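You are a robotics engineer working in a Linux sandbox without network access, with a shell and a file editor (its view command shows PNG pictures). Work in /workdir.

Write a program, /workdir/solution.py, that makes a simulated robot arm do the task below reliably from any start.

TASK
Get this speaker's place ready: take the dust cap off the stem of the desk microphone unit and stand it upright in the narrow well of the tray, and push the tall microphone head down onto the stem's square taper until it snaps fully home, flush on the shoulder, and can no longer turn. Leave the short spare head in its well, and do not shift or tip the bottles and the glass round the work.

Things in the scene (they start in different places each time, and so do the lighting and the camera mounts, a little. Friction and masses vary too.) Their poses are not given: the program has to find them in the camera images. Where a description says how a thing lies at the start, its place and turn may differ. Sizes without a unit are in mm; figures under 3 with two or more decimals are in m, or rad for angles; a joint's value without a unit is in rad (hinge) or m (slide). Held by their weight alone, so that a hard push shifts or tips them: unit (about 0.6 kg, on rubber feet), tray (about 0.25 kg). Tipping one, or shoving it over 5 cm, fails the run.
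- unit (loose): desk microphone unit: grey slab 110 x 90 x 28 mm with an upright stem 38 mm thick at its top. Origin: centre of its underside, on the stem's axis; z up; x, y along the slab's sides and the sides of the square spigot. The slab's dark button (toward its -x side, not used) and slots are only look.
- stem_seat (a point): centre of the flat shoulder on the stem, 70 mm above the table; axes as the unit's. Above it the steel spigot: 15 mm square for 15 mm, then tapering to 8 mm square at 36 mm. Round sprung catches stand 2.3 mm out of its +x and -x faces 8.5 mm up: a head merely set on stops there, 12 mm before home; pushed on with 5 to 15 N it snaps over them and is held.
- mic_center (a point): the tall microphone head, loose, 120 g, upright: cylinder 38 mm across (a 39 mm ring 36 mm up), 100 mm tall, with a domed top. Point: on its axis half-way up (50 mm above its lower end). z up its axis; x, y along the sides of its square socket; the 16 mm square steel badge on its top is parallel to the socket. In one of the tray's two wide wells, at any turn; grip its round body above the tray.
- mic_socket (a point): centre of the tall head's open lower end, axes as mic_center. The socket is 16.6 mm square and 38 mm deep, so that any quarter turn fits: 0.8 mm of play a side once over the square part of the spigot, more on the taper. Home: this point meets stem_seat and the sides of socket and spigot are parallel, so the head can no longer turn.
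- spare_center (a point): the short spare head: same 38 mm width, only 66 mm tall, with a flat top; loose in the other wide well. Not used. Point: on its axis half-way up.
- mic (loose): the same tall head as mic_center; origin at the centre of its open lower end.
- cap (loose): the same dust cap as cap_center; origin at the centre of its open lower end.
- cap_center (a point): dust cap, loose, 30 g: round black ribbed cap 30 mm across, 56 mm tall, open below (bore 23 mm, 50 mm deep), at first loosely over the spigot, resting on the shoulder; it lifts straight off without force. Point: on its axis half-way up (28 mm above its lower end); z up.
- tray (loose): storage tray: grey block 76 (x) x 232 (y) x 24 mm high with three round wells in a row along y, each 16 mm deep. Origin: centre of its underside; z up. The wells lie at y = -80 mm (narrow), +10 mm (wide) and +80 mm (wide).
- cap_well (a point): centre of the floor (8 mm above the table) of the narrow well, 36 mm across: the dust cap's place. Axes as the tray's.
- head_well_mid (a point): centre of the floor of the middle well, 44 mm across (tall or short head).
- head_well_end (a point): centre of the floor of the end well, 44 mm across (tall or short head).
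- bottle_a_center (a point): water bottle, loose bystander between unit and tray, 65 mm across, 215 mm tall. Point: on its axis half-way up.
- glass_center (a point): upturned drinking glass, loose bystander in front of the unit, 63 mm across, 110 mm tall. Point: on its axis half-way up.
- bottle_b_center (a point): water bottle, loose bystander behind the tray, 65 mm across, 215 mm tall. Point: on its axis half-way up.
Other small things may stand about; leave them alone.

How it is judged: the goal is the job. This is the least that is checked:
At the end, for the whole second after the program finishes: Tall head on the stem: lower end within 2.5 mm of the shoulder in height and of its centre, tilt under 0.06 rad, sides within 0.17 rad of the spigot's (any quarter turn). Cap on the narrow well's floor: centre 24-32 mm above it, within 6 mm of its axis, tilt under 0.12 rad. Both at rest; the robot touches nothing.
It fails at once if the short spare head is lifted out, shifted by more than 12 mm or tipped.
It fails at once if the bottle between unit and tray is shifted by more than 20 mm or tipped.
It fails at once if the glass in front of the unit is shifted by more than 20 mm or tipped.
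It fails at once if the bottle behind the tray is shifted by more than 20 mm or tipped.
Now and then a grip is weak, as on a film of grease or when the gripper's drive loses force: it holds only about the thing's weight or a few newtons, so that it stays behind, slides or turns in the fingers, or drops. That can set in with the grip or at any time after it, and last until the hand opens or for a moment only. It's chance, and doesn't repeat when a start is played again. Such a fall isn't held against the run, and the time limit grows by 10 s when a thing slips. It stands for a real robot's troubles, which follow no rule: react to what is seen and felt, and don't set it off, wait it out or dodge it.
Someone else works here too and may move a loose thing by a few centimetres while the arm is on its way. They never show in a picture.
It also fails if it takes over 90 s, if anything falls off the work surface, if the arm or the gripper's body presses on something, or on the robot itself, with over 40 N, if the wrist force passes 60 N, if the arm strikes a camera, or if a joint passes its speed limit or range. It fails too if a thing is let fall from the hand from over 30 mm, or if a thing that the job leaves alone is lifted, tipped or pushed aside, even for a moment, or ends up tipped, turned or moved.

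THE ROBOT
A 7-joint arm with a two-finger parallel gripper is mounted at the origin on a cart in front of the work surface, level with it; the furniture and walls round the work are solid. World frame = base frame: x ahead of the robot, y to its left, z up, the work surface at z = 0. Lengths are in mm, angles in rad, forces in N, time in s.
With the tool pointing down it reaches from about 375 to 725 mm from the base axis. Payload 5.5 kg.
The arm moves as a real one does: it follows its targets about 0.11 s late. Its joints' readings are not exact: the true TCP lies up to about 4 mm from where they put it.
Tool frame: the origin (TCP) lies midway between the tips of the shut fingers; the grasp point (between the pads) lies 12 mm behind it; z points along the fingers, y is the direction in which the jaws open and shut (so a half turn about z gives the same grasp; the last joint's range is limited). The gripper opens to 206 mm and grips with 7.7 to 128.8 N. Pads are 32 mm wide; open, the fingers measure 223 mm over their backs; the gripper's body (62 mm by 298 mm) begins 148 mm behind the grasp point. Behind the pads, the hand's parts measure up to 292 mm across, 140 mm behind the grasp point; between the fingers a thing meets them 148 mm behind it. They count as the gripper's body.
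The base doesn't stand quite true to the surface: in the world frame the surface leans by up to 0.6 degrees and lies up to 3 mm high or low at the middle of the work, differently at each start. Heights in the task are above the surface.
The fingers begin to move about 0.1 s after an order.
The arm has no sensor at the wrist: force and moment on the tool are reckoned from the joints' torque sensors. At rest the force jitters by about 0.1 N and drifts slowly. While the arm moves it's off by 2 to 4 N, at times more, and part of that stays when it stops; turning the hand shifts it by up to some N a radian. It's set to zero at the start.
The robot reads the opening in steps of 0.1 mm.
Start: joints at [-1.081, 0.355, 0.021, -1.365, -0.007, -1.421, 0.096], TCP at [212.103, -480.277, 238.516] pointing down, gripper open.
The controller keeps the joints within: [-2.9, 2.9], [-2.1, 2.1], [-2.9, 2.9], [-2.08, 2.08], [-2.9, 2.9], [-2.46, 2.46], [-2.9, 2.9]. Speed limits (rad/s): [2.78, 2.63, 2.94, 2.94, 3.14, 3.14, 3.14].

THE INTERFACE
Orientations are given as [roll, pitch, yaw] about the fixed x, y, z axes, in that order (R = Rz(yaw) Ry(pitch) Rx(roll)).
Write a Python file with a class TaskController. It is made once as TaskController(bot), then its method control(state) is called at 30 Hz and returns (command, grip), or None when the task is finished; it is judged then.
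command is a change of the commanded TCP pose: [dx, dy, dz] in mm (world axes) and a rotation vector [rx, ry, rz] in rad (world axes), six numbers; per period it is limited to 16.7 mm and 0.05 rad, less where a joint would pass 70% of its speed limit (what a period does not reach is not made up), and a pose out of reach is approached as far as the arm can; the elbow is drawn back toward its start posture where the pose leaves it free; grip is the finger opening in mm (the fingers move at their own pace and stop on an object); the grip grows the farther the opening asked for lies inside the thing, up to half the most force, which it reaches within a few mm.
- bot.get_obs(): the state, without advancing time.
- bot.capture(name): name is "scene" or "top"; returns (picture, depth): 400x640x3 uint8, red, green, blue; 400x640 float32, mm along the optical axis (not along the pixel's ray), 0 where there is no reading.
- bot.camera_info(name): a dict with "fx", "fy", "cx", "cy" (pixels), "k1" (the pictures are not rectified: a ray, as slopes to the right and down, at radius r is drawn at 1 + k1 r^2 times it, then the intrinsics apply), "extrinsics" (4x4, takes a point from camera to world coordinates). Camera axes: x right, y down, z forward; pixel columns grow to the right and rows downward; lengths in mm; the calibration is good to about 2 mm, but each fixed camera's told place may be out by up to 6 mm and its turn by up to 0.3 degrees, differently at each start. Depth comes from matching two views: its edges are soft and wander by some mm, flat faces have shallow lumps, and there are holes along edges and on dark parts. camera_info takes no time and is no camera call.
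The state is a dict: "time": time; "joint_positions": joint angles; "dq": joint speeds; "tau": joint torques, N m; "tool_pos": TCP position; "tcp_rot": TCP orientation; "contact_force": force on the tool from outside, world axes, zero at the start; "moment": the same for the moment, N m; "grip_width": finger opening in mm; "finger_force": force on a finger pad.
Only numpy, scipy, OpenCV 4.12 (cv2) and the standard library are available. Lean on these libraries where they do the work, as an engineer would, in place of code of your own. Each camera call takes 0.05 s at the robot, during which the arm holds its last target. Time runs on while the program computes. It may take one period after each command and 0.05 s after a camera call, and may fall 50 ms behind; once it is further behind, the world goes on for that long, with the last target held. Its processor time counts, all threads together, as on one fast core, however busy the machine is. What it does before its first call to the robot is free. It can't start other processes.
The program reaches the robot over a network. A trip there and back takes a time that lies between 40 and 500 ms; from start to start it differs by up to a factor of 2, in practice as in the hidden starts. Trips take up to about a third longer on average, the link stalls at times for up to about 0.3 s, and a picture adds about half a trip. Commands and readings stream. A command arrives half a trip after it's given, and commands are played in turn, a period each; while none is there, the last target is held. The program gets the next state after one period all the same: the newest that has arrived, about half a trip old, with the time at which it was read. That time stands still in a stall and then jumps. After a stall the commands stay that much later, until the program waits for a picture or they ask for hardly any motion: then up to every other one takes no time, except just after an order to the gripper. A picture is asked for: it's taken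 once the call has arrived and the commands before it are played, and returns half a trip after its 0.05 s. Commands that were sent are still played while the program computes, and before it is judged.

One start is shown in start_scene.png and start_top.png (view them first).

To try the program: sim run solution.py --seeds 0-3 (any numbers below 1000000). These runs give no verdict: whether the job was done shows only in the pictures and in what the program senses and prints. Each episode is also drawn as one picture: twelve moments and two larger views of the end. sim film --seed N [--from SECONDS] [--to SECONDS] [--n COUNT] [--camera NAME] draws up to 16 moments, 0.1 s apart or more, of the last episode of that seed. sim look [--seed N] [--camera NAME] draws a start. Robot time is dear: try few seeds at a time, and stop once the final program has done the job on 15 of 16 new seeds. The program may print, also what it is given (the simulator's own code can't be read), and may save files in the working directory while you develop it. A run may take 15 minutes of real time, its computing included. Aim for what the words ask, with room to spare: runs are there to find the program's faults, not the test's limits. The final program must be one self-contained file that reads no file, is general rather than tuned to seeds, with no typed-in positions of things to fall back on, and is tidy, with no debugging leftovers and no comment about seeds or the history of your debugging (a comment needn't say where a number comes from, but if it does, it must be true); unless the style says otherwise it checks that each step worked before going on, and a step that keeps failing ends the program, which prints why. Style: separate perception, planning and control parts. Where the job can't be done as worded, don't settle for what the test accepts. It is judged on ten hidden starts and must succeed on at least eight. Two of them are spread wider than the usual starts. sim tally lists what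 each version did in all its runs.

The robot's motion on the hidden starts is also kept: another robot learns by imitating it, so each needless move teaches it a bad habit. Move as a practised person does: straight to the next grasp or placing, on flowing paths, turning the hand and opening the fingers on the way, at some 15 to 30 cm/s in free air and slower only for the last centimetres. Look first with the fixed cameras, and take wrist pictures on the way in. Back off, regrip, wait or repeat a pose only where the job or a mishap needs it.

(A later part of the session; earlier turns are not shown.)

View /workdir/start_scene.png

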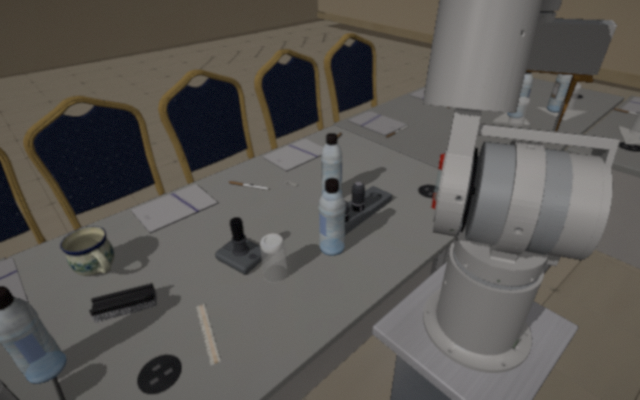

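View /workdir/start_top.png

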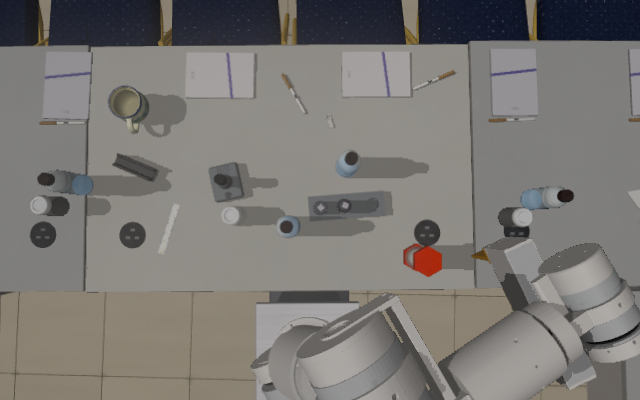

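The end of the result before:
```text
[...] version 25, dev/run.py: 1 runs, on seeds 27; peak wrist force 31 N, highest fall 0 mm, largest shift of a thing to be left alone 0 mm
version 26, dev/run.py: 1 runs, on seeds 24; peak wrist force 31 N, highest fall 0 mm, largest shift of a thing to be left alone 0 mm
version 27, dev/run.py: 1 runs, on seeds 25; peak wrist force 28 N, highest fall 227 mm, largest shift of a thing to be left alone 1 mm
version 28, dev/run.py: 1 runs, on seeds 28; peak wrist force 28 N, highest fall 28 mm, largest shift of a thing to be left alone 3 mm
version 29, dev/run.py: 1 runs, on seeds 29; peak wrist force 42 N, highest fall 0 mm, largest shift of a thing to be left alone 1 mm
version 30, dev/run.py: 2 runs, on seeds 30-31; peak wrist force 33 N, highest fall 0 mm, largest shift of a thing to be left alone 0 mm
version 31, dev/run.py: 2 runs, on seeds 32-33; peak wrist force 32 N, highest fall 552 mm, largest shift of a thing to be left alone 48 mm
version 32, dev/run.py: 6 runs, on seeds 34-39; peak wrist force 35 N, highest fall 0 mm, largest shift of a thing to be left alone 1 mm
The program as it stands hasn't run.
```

```bash
cd /workdir && sim run solution.py --seeds 200-203 2>&1 | tee logs_200.txt
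```

```text
seed 200: ran (28.68 s, 0.33 s of it while the program computed)
  peaks (forces smoothed over 0.04 s; joint_speed as a share of its limit): {'wrist_N': 31.91, 'joint_speed': 0.39}
  printed:
    done: the cap is in its well and the head is home
seed 201: ran (27.26 s, 0.32 s of it while the program computed)
  peaks (forces smoothed over 0.04 s; joint_speed as a share of its limit): {'wrist_N': 32.84, 'joint_speed': 0.37}
  printed:
    done: the cap is in its well and the head is home
seed 202: ran (25.14 s, 0.26 s of it while the program computed)
  peaks (forces smoothed over 0.04 s; joint_speed as a share of its limit): {'wrist_N': 31.22, 'joint_speed': 0.44}
  printed:
    done: the cap is in its well and the head is home
seed 203: ran (29.03 s, 0.28 s of it while the program computed)
  peaks (forces smoothed over 0.04 s; joint_speed as a share of its limit): {'wrist_N': 33.78, 'joint_speed': 0.27}
  printed:
    done: the cap is in its well and the head is home
seed 200 drawn, picture: /workdir/pics/film_113_200.png
seed 201 drawn, picture: /workdir/pics/film_113_201.png
seed 202 drawn, picture: /workdir/pics/film_113_202.png
seed 203 drawn, picture: /workdir/pics/film_113_203.png
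4 run
```

View /workdir/pics/film_113_200.png

View /workdir/pics/film_113_201.png

View /workdir/pics/film_113_202.png

View /workdir/pics/film_113_203.png

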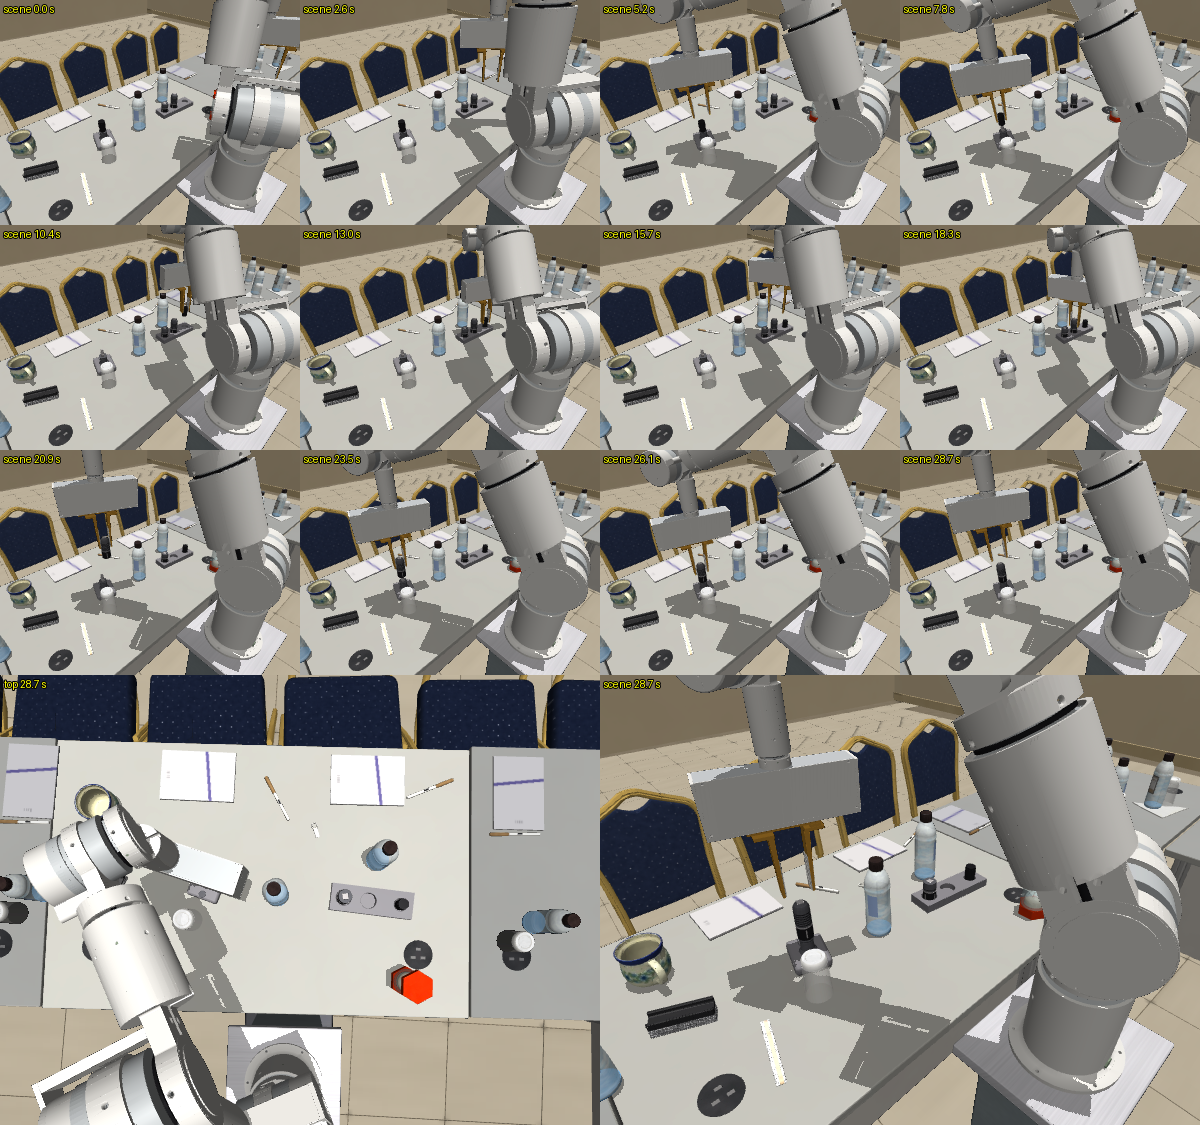

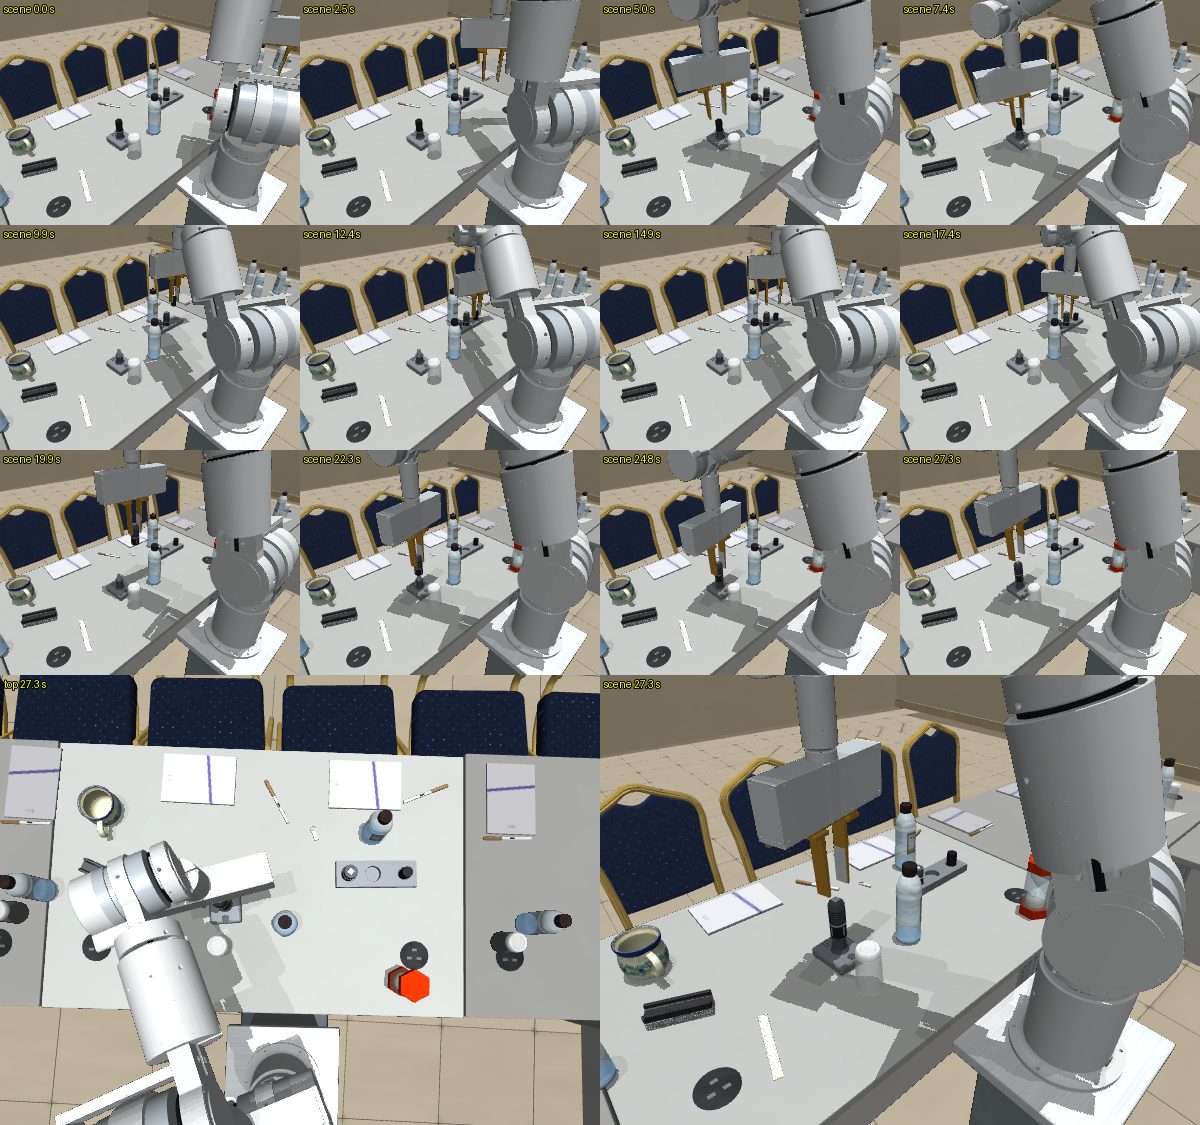

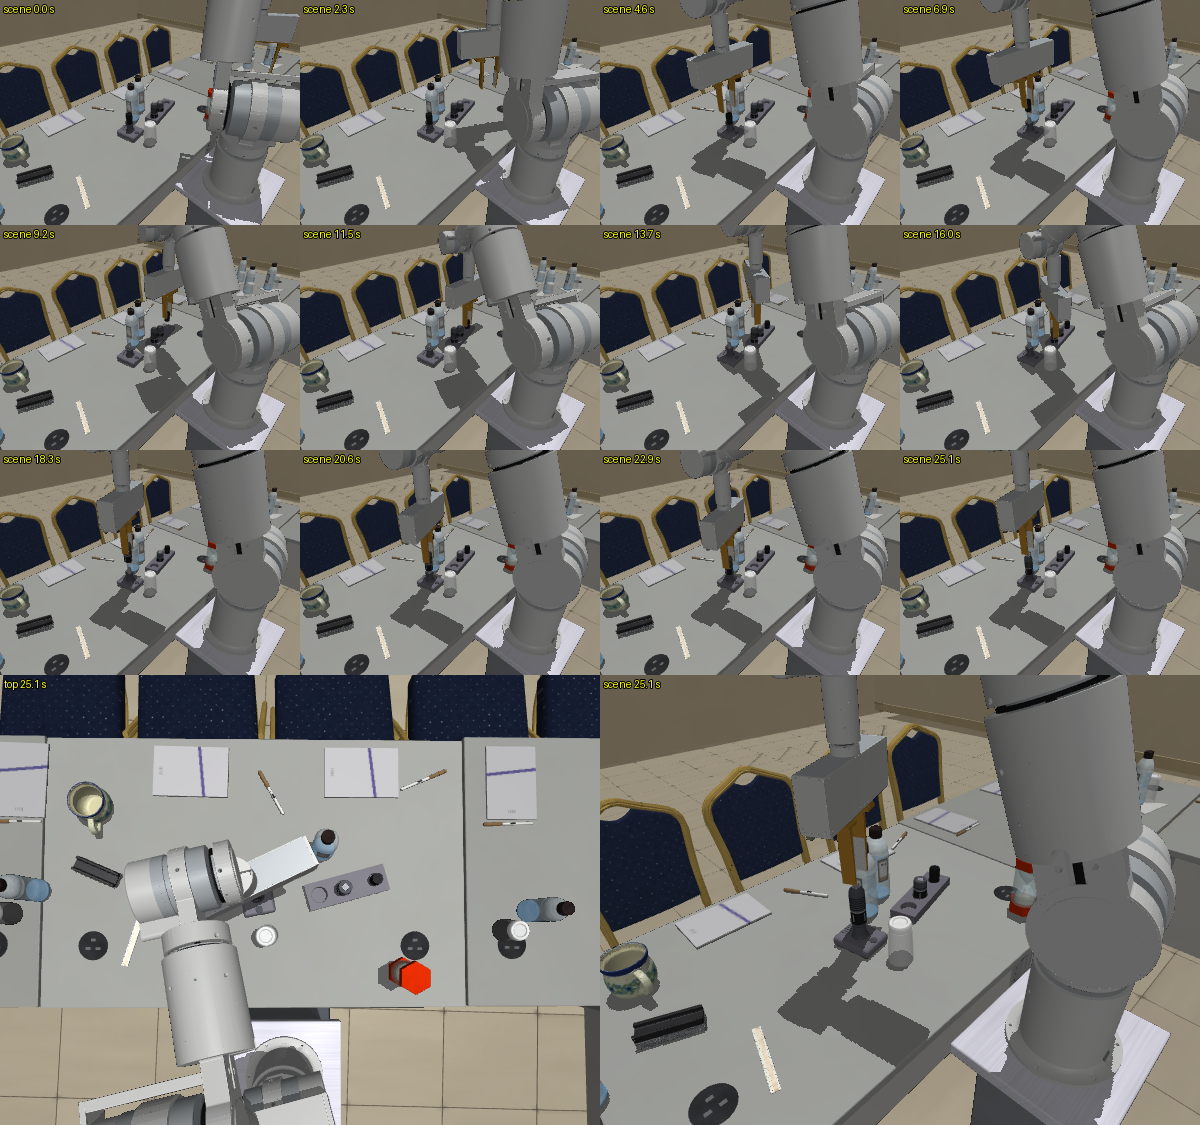

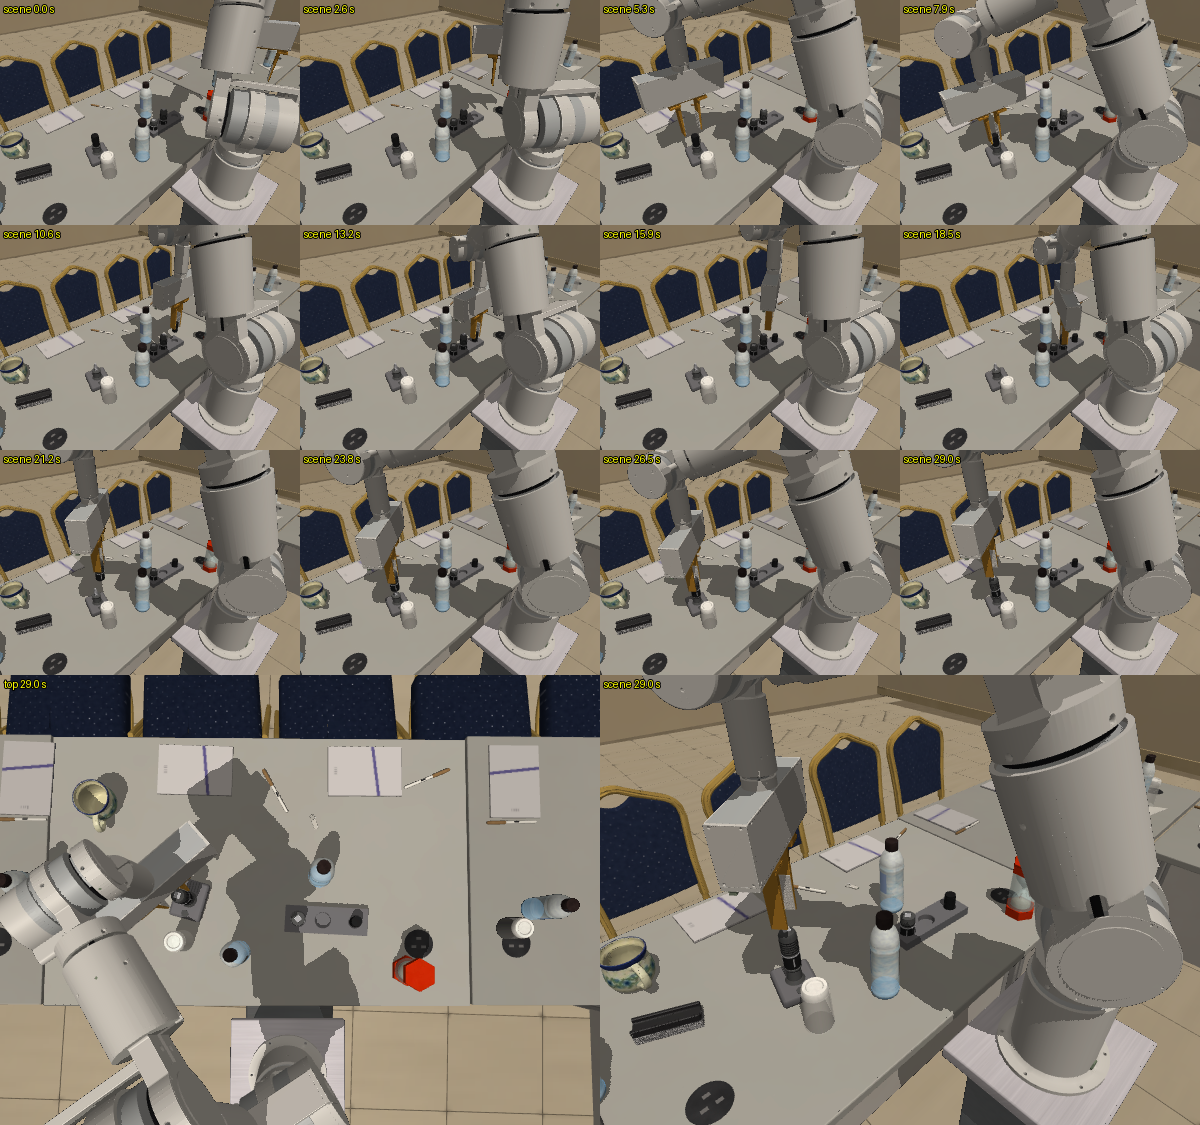

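```bash
cd /workdir && sim run solution.py --seeds 204-209 2>&1 | tee logs_204.txt
```

```text
seed 204: ran (27.02 s, 0.18 s of it while the program computed)
  peaks (forces smoothed over 0.04 s; joint_speed as a share of its limit): {'wrist_N': 31.59, 'joint_speed': 0.27}
  printed:
    done: the cap is in its well and the head is home
seed 205: ran (28.9 s, 0.35 s of it while the program computed)
  peaks (forces smoothed over 0.04 s; joint_speed as a share of its limit): {'wrist_N': 32.43, 'joint_speed': 0.18}
  printed:
    done: the cap is in its well and the head is home
seed 206: ran (26.2 s, 0.19 s of it while the program computed)
  peaks (forces smoothed over 0.04 s; joint_speed as a share of its limit): {'wrist_N': 30.97, 'joint_speed': 0.29}
  printed:
    done: the cap is in its well and the head is home
seed 207: ran (25.14 s, 0.18 s of it while the program computed)
  peaks (forces smoothed over 0.04 s; joint_speed as a share of its limit): {'wrist_N': 30.64, 'joint_speed': 0.42}
  printed:
    done: the cap is in its well and the head is home
seed 208: ran (29.61 s, 0.3 s of it while the program computed)
  peaks (forces smoothed over 0.04 s; joint_speed as a share of its limit): {'wrist_N': 32.92, 'joint_speed': 0.3}
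  printed:
    done: the cap is in its well and the head is home
seed 209: ran (27.83 s, 0.26 s of it while the program computed)
  peaks (forces smoothed over 0.04 s; joint_speed as a share of its limit): {'wrist_N': 29.45, 'joint_speed': 0.39}
  printed:
    done: the cap is in its well and the head is home
seed 204 drawn, picture: /workdir/pics/film_119_204.png
seed 205 drawn, picture: /workdir/pics/film_119_205.png
seed 206 drawn, picture: /workdir/pics/film_119_206.png
seed 207 drawn, picture: /workdir/pics/film_119_207.png
seed 208 drawn, picture: /workdir/pics/film_119_208.png
seed 209 drawn, picture: /workdir/pics/film_119_209.png
6 run
```

```bash
cd /workdir && sim run solution.py --seeds 210-215 2>&1 | tee logs_210.txt; sim tally | tail -3
python3 - <<'E'
import cv2,glob,numpy as np
for name,seeds in (('e1',range(204,210)),('e2',range(210,216))):
    rows=[]
    for s in seeds:
        im=cv2.imread(sorted(glob.glob(f'/workdir/pics/film_*_{s}.png'))[-1])[675:]
        t=im[90:330,140:480]; c=im[120:360,720:1060]
        r=cv2.resize(np.hstack([t,c]),None,fx=1.35,fy=1.35,interpolation=cv2.INTER_CUBIC)
        cv2.putText(r,str(s),(5,22),0,0.8,(0,0,255),2); rows.append(r)
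    cv2.imwrite(f'/workdir/pics/{name}.png',np.vstack([np.hstack(rows[i:i+2]) for i in (0,2,4)]))
E
```

```text
seed 210: ran (26.74 s, 0.28 s of it while the program computed)
  peaks (forces smoothed over 0.04 s; joint_speed as a share of its limit): {'wrist_N': 30.85, 'joint_speed': 0.27}
  printed:
    done: the cap is in its well and the head is home
seed 211: ran (27.16 s, 0.29 s of it while the program computed)
  peaks (forces smoothed over 0.04 s; joint_speed as a share of its limit): {'wrist_N': 33.56, 'joint_speed': 0.44}
  printed:
    done: the cap is in its well and the head is home
seed 212: ran (24.56 s, 0.34 s of it while the program computed)
  peaks (forces smoothed over 0.04 s; joint_speed as a share of its limit): {'wrist_N': 29.95, 'joint_speed': 0.42}
  printed:
    done: the cap is in its well and the head is home
seed 213: ran (25.86 s, 0.28 s of it while the program computed)
  peaks (forces smoothed over 0.04 s; joint_speed as a share of its limit): {'wrist_N': 31.68, 'joint_speed': 0.25}
  printed:
    done: the cap is in its well and the head is home
seed 214: ran (26.94 s, 0.24 s of it while the program computed)
  peaks (forces smoothed over 0.04 s; joint_speed as a share of its limit): {'wrist_N': 37.16, 'joint_speed': 0.22}
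  printed:
    done: the cap is in its well and the head is home
seed 215: ran (27.49 s, 0.19 s of it while the program computed)
  peaks (forces smoothed over 0.04 s; joint_speed as a share of its limit): {'wrist_N': 29.32, 'joint_speed': 0.36}
  printed:
    done: the cap is in its well and the head is home
seed 210 drawn, picture: /workdir/pics/film_125_210.png
seed 211 drawn, picture: /workdir/pics/film_125_211.png
seed 212 drawn, picture: /workdir/pics/film_125_212.png
seed 213 drawn, picture: /workdir/pics/film_125_213.png
seed 214 drawn, picture: /workdir/pics/film_125_214.png
seed 215 drawn, picture: /workdir/pics/film_125_215.png
6 run
version 31, dev/run.py: 2 runs, on seeds 32-33; peak wrist force 32 N, highest fall 552 mm, largest shift of a thing to be left alone 48 mm
version 32, dev/run.py: 6 runs, on seeds 34-39; peak wrist force 35 N, highest fall 0 mm, largest shift of a thing to be left alone 1 mm
version 33, solution.py as it stands: 16 runs, on seeds 200-215; peak wrist force 37 N, highest fall 1 mm, largest shift of a thing to be left alone 2 mm
```

View /workdir/pics/e1.png

View /workdir/pics/e2.png

```bash
cd /workdir && sim tally | head -3; grep -nE "open\(|pickle|print\(" solution.py; wc -l solution.py
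```

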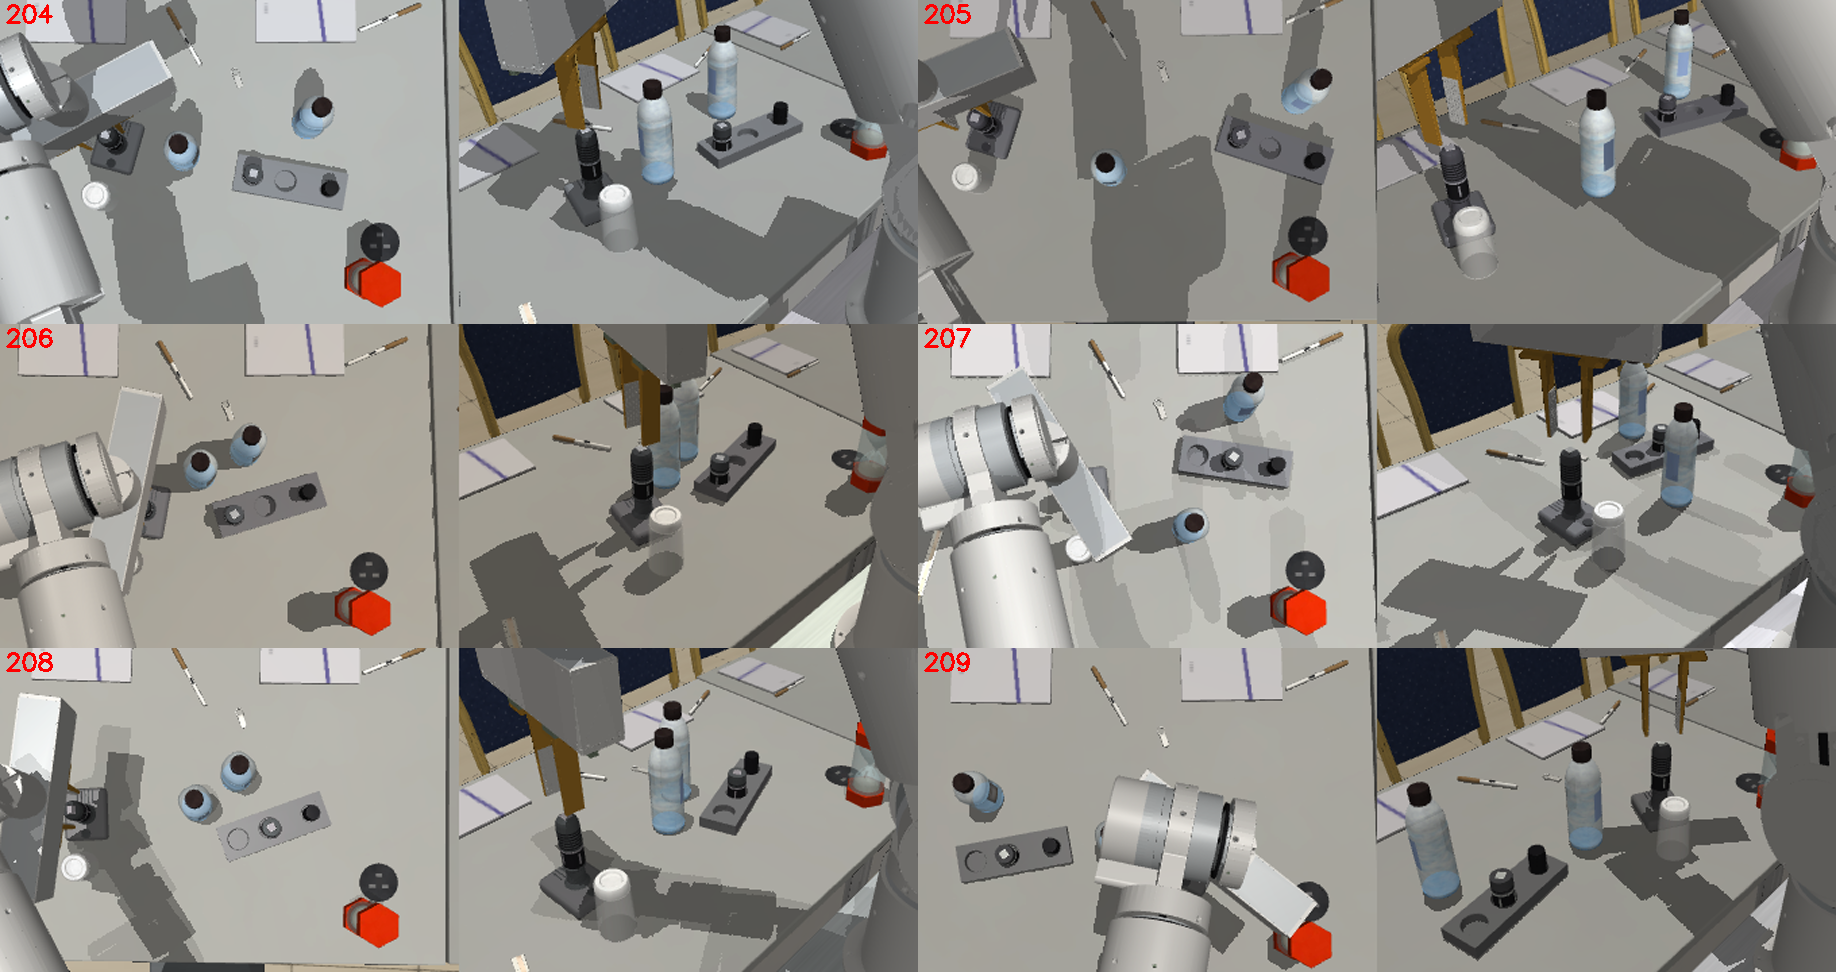

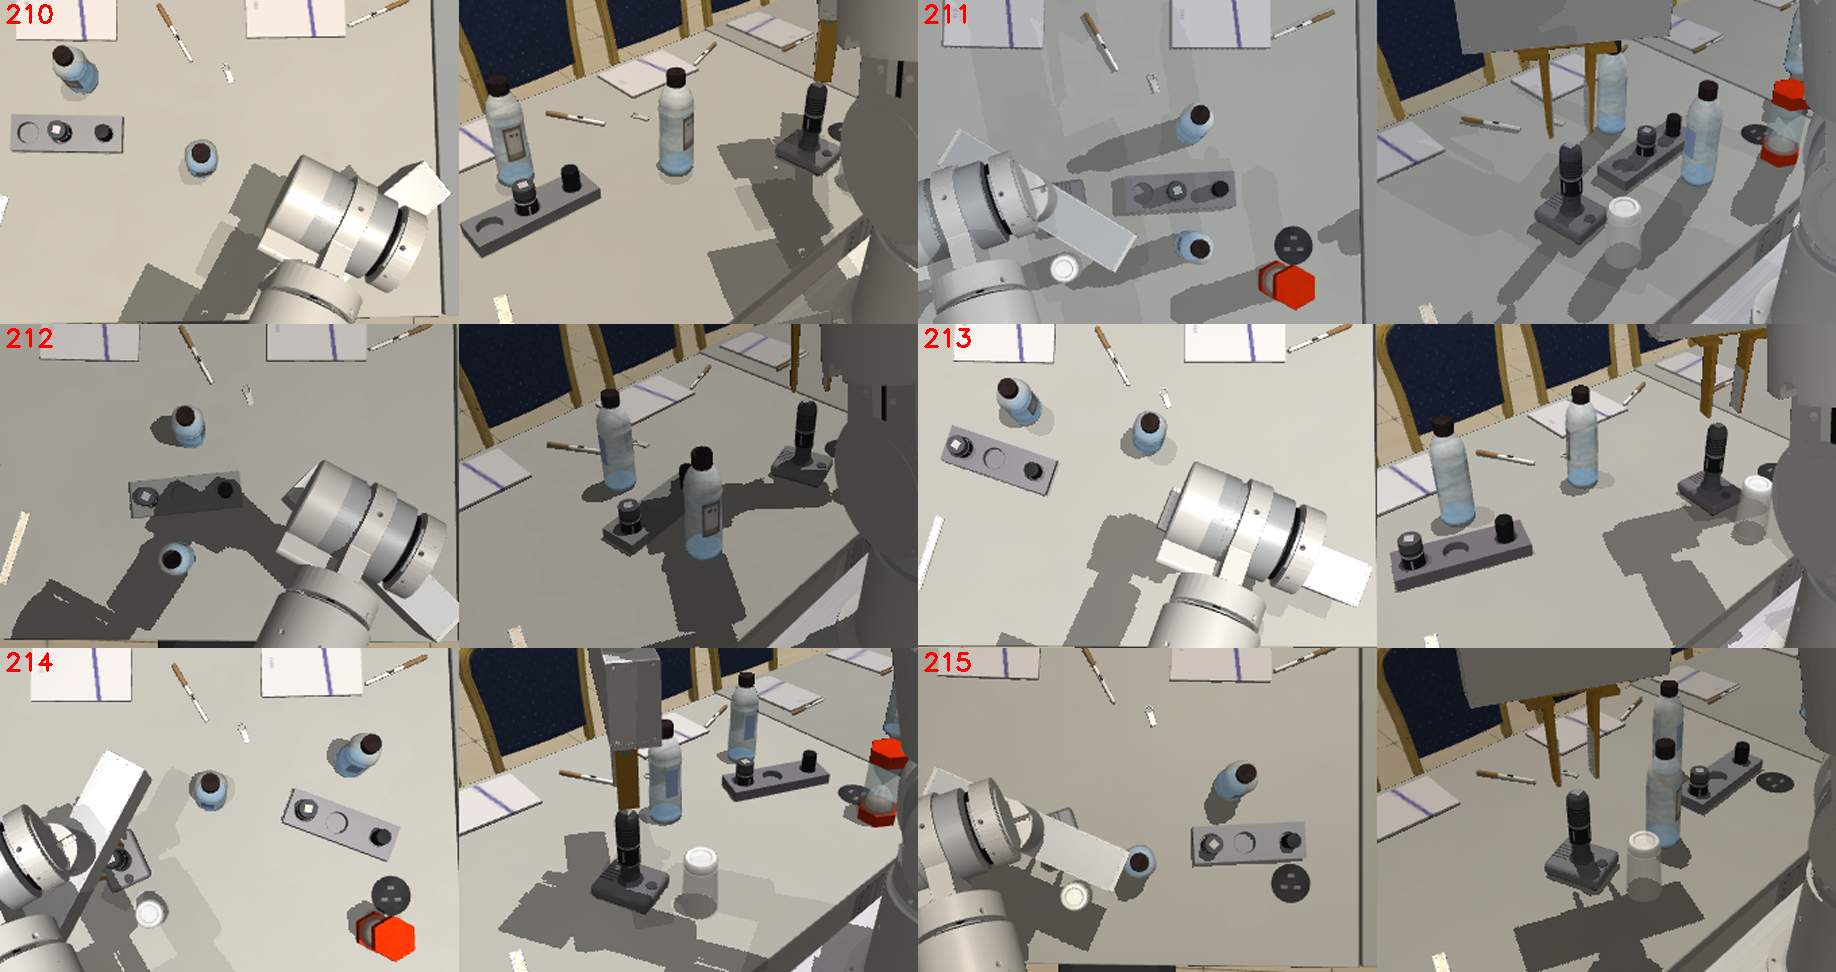

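```text
versions 1-21: 91 runs
version 22, dev/run.py: 1 runs, on seeds 24; peak wrist force 3 N, highest fall 0 mm, largest shift of a thing to be left alone 0 mm
version 23, dev/run.py: 1 runs, on seeds 24; peak wrist force 5 N, highest fall 0 mm, largest shift of a thing to be left alone 0 mm
1137:            print("done: the cap is in its well and the head is home")
1139:            print(f"giving up: {reason}")
1159:                print(f"{self.arm.state['time']:.1f} s: {mishap}")
1284:            print(f"the {slab.name} is hidden from here")
1342:            print(f"the {thing.name} has slid in the fingers")
1442:            print("the cap has met the rim of the well")
1470:                print("the head has met the tip of the spigot")
1494:                at = yield from self.bring_into_the_open(thing, at)
1519:    def bring_into_the_open(self, thing, at):
1548 solution.py
```

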